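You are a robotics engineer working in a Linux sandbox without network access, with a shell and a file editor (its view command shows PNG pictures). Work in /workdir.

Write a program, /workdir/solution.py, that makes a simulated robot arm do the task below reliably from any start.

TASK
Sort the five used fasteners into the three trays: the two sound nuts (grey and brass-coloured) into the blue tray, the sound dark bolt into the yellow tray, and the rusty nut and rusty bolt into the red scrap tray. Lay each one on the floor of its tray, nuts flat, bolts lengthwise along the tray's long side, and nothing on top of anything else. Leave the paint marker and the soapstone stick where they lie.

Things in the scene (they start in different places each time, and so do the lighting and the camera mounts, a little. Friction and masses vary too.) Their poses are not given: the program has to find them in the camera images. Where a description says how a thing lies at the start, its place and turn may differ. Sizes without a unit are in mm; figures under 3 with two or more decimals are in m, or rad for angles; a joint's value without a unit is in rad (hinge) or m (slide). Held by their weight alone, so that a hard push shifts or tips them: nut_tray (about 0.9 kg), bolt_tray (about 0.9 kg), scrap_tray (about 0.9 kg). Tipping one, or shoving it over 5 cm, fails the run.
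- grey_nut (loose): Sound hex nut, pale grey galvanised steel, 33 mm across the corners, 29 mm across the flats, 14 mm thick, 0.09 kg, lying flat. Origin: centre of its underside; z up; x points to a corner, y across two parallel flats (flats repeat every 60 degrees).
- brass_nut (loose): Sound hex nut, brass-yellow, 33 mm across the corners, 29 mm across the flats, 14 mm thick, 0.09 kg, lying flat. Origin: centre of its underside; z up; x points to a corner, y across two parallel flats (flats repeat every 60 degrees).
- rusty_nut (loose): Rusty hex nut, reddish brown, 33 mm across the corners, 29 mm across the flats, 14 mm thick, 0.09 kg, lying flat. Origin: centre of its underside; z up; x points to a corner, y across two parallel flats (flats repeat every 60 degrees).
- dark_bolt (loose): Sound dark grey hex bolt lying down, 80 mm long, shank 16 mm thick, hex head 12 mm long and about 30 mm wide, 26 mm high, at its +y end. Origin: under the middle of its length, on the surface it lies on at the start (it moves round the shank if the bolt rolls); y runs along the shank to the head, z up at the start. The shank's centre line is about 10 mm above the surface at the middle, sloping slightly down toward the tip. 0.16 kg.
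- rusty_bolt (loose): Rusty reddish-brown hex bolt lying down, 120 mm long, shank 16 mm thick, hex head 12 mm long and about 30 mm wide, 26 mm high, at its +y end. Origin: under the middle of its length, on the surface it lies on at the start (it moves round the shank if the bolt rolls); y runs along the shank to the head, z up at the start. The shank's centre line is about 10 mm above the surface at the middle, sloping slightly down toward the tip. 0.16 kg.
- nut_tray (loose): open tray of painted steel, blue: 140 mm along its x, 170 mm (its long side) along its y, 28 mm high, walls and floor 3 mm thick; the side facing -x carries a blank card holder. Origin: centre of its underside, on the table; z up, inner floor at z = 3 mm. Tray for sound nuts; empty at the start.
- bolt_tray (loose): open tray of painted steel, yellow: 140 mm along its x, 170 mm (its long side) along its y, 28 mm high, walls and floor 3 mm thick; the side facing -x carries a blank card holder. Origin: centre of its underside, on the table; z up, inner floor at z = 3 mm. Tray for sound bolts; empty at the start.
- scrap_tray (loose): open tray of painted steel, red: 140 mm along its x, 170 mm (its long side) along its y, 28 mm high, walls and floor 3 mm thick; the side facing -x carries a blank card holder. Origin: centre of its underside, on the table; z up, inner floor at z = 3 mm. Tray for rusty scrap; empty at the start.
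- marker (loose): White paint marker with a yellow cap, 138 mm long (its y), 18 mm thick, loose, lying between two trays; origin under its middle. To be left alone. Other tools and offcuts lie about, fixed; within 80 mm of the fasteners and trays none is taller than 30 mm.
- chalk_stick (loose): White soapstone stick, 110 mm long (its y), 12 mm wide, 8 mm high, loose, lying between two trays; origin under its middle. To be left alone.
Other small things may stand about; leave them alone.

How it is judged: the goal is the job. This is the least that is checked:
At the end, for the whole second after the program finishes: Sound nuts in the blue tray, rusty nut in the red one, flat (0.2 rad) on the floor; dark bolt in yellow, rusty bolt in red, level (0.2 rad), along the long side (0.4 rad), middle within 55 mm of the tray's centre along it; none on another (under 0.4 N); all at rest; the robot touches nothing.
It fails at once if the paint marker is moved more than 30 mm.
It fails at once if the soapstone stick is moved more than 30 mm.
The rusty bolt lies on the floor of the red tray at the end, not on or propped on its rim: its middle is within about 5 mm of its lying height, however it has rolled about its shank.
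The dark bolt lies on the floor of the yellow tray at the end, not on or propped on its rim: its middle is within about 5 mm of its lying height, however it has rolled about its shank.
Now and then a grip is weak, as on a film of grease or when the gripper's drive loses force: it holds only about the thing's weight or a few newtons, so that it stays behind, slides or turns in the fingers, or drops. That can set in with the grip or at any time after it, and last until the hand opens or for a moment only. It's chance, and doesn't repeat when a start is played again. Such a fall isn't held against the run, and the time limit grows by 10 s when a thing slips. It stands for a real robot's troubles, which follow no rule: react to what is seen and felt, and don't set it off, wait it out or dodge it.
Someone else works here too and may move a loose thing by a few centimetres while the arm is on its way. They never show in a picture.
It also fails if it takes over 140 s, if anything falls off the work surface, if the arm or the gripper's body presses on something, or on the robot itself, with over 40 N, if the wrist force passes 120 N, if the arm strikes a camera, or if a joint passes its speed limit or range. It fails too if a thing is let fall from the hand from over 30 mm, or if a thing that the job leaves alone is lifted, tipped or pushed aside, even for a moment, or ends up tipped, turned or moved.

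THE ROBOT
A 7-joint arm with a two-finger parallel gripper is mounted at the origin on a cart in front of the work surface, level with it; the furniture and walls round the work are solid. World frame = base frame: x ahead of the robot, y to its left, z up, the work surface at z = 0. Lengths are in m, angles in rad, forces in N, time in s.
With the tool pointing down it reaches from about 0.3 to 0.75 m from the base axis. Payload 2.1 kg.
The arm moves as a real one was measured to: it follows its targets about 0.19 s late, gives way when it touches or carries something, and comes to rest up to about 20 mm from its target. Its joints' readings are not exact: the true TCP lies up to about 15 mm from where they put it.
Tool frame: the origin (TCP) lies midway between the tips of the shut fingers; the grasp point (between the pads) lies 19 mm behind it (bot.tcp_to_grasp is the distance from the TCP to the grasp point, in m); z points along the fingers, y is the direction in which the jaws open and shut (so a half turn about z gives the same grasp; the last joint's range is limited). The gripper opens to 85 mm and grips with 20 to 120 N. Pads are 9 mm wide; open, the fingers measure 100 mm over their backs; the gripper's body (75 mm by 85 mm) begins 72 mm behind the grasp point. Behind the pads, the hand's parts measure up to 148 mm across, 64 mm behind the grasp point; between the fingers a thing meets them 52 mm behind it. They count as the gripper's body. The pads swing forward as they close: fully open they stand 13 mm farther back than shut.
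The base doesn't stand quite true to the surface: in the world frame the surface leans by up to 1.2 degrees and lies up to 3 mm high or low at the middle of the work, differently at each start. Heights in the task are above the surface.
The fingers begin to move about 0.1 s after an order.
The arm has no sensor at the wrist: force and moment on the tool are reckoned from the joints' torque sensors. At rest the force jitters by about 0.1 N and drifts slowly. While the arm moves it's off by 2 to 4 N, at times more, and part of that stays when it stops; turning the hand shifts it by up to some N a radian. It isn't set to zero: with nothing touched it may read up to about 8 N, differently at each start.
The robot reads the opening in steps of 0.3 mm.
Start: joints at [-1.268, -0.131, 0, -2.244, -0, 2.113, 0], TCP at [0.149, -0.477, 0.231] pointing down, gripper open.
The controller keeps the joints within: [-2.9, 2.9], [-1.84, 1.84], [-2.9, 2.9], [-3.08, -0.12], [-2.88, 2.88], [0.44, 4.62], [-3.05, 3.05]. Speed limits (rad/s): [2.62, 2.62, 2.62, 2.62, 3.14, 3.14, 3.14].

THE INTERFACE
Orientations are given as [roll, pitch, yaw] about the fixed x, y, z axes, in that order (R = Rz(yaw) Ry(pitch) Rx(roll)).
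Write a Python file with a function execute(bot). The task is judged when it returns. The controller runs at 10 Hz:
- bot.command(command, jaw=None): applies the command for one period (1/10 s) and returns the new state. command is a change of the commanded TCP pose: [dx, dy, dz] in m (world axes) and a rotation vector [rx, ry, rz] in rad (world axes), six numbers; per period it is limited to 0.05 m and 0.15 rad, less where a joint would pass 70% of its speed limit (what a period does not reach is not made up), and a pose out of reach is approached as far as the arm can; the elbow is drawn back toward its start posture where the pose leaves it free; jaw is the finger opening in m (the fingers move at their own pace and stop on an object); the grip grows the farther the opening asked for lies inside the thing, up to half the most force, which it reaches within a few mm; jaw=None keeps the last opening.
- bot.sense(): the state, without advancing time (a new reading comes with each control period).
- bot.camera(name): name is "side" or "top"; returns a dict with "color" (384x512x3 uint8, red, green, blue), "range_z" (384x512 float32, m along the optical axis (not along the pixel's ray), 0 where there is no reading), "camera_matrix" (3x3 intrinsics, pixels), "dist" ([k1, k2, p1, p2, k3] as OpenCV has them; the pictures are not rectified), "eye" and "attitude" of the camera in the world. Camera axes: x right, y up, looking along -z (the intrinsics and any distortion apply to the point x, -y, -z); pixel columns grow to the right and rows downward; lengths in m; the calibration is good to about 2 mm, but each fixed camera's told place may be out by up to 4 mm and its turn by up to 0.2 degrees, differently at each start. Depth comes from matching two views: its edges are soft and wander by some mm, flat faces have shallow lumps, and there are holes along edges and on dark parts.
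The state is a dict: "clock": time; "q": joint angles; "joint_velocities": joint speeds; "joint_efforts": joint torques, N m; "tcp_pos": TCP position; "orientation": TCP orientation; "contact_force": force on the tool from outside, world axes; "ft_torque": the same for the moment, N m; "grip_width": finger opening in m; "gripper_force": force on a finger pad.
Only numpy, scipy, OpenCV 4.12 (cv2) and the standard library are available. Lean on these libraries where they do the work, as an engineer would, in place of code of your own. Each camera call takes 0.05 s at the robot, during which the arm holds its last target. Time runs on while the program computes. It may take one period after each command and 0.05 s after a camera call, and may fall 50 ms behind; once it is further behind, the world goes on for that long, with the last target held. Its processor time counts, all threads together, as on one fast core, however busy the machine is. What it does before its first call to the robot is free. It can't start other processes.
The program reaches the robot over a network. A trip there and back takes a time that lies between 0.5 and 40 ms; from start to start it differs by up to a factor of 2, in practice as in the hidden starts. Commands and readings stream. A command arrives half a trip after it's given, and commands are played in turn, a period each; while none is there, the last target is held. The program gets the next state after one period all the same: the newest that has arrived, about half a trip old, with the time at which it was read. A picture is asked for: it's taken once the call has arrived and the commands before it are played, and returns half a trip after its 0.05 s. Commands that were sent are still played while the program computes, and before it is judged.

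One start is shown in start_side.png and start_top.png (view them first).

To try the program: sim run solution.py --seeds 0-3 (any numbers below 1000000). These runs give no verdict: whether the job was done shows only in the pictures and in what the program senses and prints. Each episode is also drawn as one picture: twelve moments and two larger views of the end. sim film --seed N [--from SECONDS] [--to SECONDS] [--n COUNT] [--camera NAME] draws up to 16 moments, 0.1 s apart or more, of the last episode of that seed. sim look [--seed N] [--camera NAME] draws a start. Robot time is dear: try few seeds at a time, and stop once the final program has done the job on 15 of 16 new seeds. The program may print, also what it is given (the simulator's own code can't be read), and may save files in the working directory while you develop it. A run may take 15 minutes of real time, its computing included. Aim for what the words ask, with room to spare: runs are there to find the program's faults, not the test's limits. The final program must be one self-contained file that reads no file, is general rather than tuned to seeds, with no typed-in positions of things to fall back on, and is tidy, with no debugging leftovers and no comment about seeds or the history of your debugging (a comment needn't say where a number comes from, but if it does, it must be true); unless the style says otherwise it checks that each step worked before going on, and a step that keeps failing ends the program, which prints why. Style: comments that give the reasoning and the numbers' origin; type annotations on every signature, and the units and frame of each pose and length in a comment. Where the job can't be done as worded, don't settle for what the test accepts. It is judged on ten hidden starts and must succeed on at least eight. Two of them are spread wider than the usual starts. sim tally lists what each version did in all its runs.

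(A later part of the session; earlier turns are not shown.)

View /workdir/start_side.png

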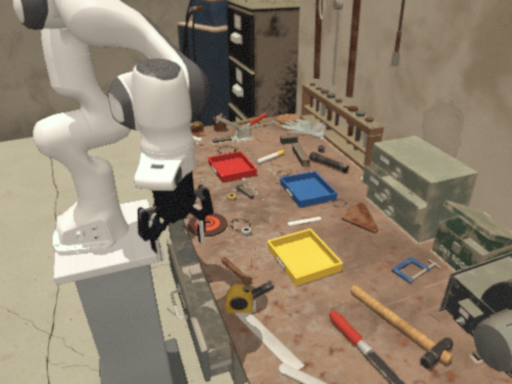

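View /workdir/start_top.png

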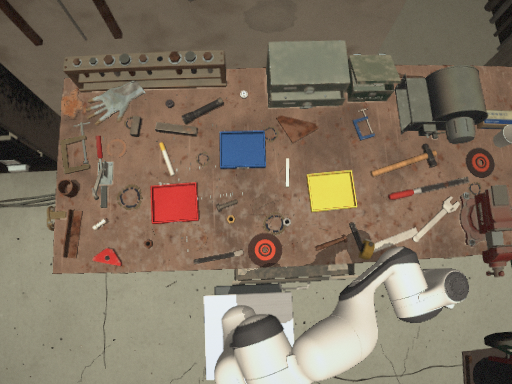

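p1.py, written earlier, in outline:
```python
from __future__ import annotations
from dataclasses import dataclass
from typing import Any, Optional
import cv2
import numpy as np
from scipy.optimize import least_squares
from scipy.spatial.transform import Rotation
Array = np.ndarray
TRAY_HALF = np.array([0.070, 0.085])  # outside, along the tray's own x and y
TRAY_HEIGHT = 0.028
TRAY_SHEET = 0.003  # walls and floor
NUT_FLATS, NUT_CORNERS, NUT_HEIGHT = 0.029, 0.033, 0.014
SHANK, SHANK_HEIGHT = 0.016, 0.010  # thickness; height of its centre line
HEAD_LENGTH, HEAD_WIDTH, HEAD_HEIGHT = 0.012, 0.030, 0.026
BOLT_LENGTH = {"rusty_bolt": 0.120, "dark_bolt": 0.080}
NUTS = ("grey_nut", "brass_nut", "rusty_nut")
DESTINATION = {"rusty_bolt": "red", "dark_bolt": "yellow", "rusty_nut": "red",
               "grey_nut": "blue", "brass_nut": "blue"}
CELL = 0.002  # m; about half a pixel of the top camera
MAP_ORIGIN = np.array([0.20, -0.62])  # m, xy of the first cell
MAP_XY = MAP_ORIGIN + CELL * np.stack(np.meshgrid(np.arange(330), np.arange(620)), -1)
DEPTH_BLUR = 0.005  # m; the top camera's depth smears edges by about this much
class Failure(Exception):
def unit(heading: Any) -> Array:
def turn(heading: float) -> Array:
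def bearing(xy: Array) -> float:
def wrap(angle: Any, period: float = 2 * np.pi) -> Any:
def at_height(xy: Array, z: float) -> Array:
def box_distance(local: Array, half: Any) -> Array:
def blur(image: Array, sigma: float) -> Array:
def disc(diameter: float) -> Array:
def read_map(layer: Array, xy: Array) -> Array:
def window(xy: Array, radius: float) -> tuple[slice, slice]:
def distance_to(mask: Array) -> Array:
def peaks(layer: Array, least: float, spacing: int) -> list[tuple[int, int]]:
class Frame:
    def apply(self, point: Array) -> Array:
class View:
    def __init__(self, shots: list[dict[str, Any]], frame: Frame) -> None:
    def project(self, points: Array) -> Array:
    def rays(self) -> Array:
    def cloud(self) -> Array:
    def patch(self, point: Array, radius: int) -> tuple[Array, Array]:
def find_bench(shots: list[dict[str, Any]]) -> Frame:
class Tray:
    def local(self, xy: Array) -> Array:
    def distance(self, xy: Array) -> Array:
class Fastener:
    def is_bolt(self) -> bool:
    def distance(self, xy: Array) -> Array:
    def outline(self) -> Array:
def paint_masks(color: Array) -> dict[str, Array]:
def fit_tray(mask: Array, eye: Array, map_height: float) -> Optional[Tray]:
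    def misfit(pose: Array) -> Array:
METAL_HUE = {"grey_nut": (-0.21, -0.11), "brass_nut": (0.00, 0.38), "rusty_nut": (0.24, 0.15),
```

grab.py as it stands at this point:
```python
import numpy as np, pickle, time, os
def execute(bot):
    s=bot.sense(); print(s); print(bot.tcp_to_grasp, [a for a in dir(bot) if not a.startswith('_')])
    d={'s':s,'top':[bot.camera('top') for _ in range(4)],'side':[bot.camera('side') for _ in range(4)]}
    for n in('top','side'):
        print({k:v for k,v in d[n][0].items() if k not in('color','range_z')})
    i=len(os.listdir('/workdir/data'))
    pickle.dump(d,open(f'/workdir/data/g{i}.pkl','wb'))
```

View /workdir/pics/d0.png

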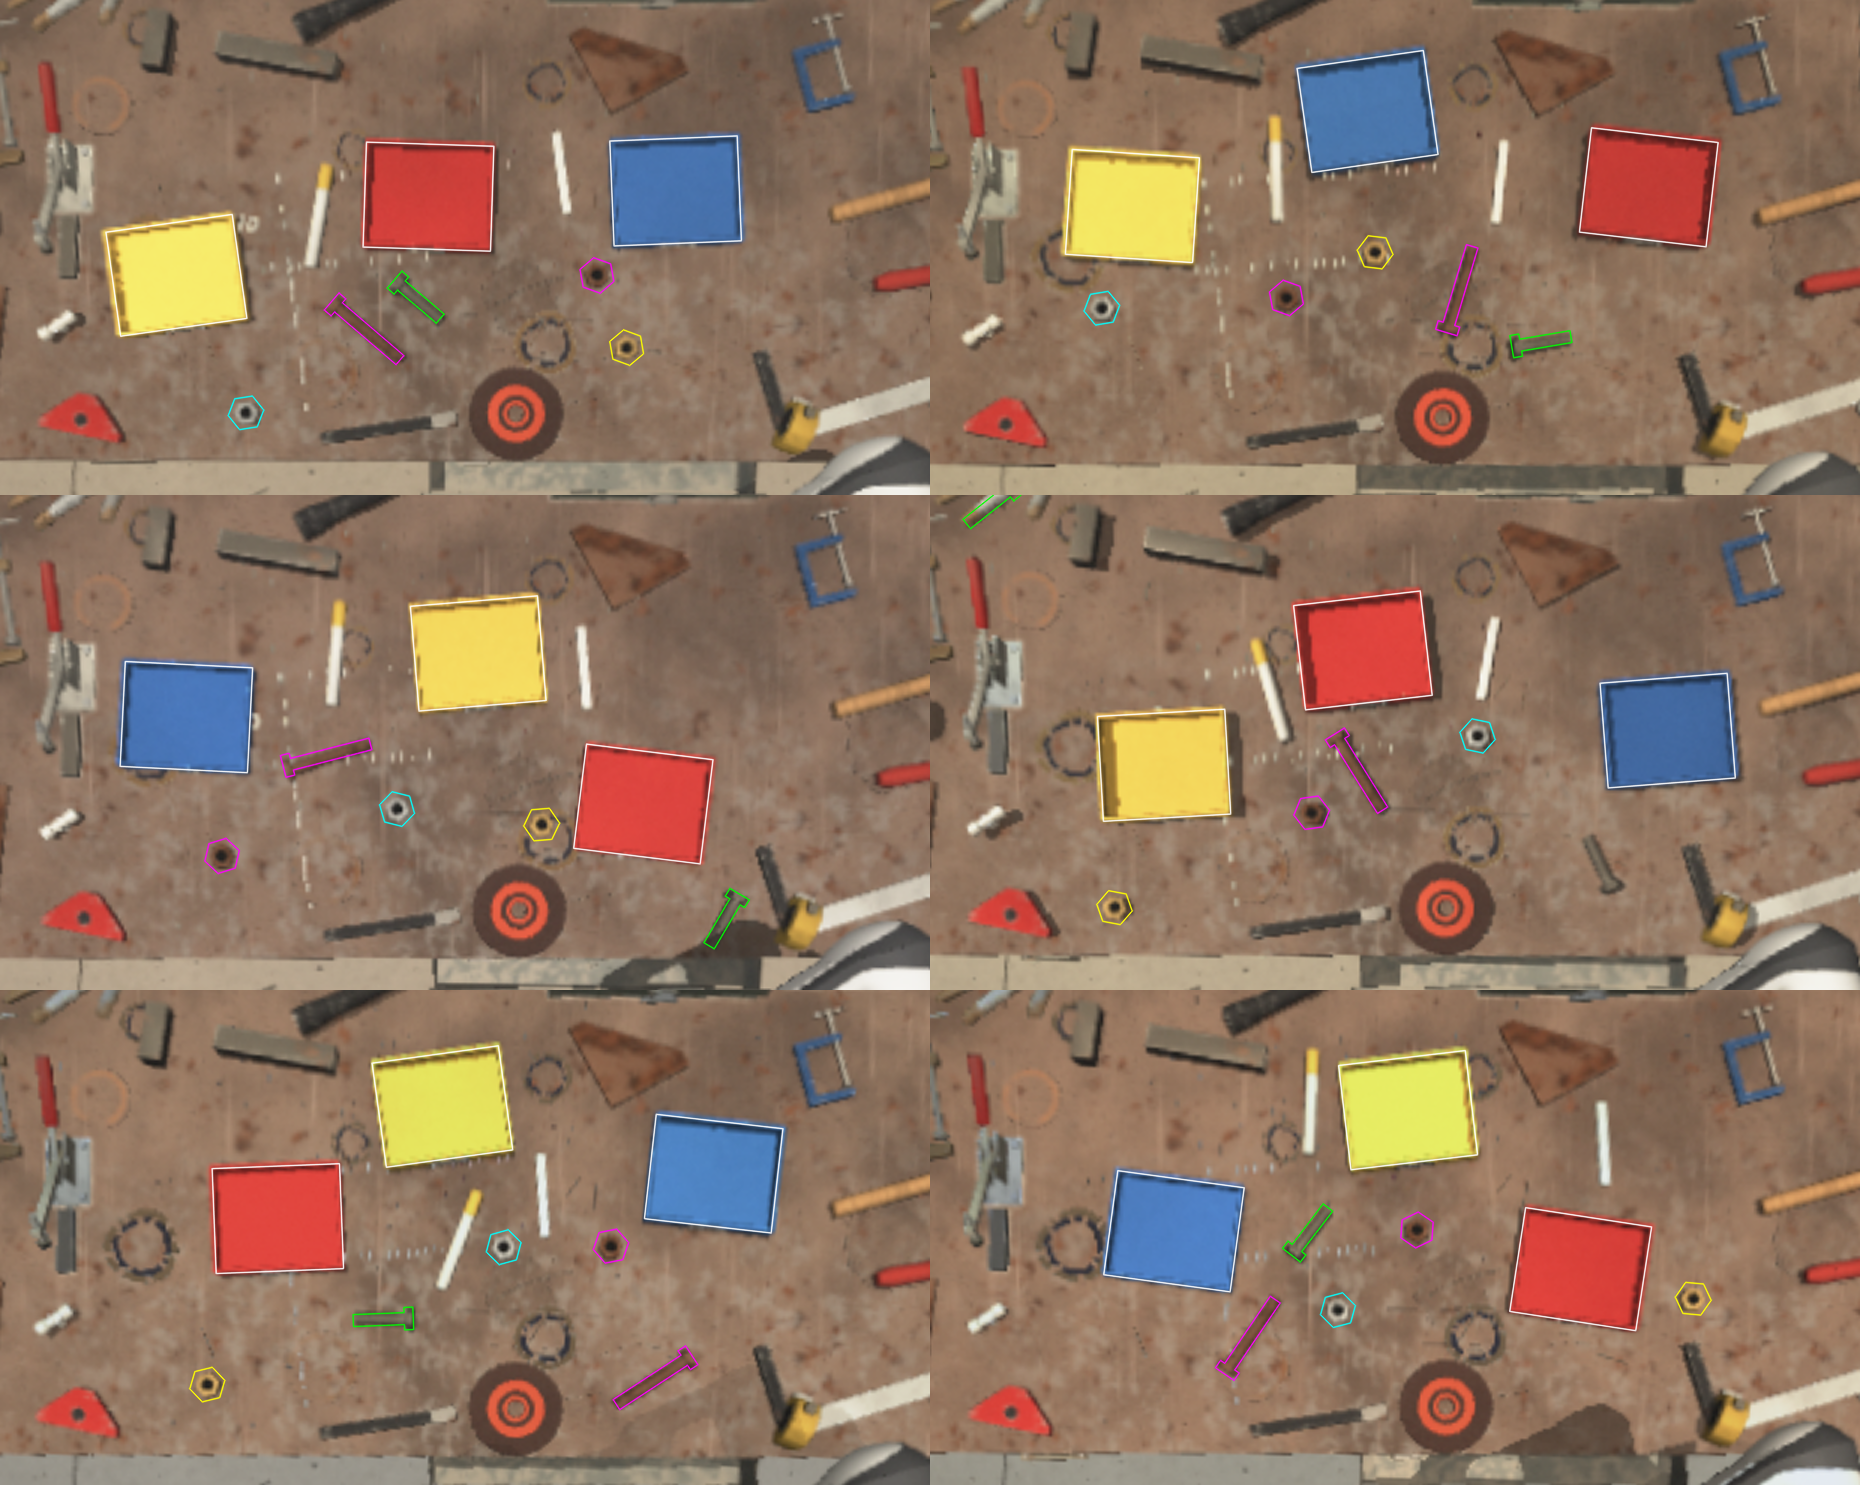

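```bash
cd /workdir; cat > hx.py <<'E'
import pickle,numpy as np,p1 as M
from p1 import *
data=[]
for i in (0,1,2,3,4,5,6,7,8,9,11):
    d=pickle.load(open(f'data/g{i}.pkl','rb'));F=find_bench(d['top']);S=Survey(View(d['top'],F));S.find_fasteners()
    for n in NUTS:
        if n in S.fasteners:
            xy=S.fasteners[n].xy;c,p=S.view.patch(np.r_[xy,.014],8);data.append((i,n,c,p-xy,(S.view.eye[:2]-xy)/S.view.eye[2]*.014))
def fit(c,o,par,soft,rh,rf,wall,R=.020):
    k=np.linalg.norm(o,axis=1)<R;c=c[k];o=o[k];a=np.arctan2(o[:,1],o[:,0]);sur=np.c_[np.ones(len(a)),unit(a),unit(2*a)]
    def mis(p):
        l=o-p[:2];N=unit(p[2]+np.radians([30,90,150])).T
        face=(1-np.tanh((np.abs(l@N).max(1)-rf)/soft))/2;hole=(1-np.tanh((np.linalg.norm(l,axis=1)-rh)/soft))/2
        if wall:
            foot=np.maximum((1-np.tanh((np.abs((l-par)@N).max(1)-rf)/soft))/2,face)
            D=np.c_[hole,face-hole,foot-face,sur*(1-foot)[:,None]]
        else:D=np.c_[hole,face-hole,sur*(1-face)[:,None]]
        return (D@np.linalg.lstsq(D,c,rcond=None)[0]-c).ravel()
    A=np.radians(np.arange(0,60,5));cs=np.array([(mis([0,0,a])**2).sum() for a in A])
    f=least_squares(mis,[0,0,A[cs.argmin()]],x_scale=[.001,.001,.1])
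    return f.x,np.sqrt((f.fun**2).mean()),cs.max()/cs.min()
for args in[(.002,.008,.0145,0),(.002,.007,.0145,0),(.002,.0085,.0145,0),(.002,.009,.0145,0),(.0015,.008,.0145,0),(.0025,.008,.0145,0),(.002,.008,.014,0),(.002,.008,.015,0),(.002,.008,.0145,1)]:
    r=[fit(*d[2:],*args) for d in data];print(args,[(np.mean([x[1] for x,d in zip(r,data) if d[1]==n]).round(2),np.mean([x[2] for x,d in zip(r,data) if d[1]==n]).round(2)) for n in NUTS])
T=[]
for d in data:
    x,e,ct=fit(*d[2:],.002,.008,.0145,1)
    im=cv2.resize(d[2].reshape(17,17,3)[2:-2,2:-2,::-1].astype('u1'),None,fx=16,fy=16,interpolation=cv2.INTER_CUBIC)
    g=np.stack(np.meshgrid(np.arange(17),np.arange(17)),-1).reshape(-1,2);Aff=np.linalg.lstsq(at_height(d[3],1),g,rcond=None)[0]
    for q in at_height(x[:2]+.0165*unit(x[2]+np.arange(6)*np.pi/3),1)@Aff:cv2.circle(im,tuple(((q-1.5)*16).astype(int).tolist()),2,(0,255,0),-1)
    cv2.putText(im,f'{d[0]} {ct:.2f}',(2,14),0,.5,(255,255,255));T.append(im)
T+=[T[0]*0]*(36-len(T))
cv2.imwrite('pics/hx.png',np.vstack([np.hstack(T[9*j:9*j+9]) for j in range(4)]))
E
OMP_NUM_THREADS=1 python3 hx.py
```

View /workdir/pics/hx.png

```text
(0.002, 0.008, 0.0145, 0) [(np.float64(13.15), np.float64(1.57)), (np.float64(12.45), np.float64(1.43)), (np.float64(8.8), np.float64(1.12))]
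(0.002, 0.007, 0.0145, 0) [(np.float64(12.42), np.float64(1.55)), (np.float64(11.92), np.float64(1.39)), (np.float64(8.63), np.float64(1.13))]
(0.002, 0.0085, 0.0145, 0) [(np.float64(14.95), np.float64(1.46)), (np.float64(13.91), np.float64(1.36)), (np.float64(9.24), np.float64(1.11))]
(0.002, 0.009, 0.0145, 0) [(np.float64(17.21), np.float64(1.36)), (np.float64(15.85), np.float64(1.29)), (np.float64(9.84), np.float64(1.09))]
(0.0015, 0.008, 0.0145, 0) [(np.float64(13.19), np.float64(1.59)), (np.float64(12.28), np.float64(1.46)), (np.float64(8.84), np.float64(1.13))]
(0.0025, 0.008, 0.0145, 0) [(np.float64(13.46), np.float64(1.54)), (np.float64(12.88), np.float64(1.39)), (np.float64(8.9), np.float64(1.11))]
(0.002, 0.008, 0.014, 0) [(np.float64(11.97), np.float64(1.72)), (np.float64(11.42), np.float64(1.54)), (np.float64(8.92), np.float64(1.1))]
(0.002, 0.008, 0.015, 0) [(np.float64(14.72), np.float64(1.41)), (np.float64(13.7), np.float64(1.31)), (np.float64(8.8), np.float64(1.14))]
(0.002, 0.008, 0.0145, 1) [(np.float64(12.47), np.float64(1.73)), (np.float64(11.19), np.float64(1.74)), (np.float64(6.85), np.float64(1.54))]
```

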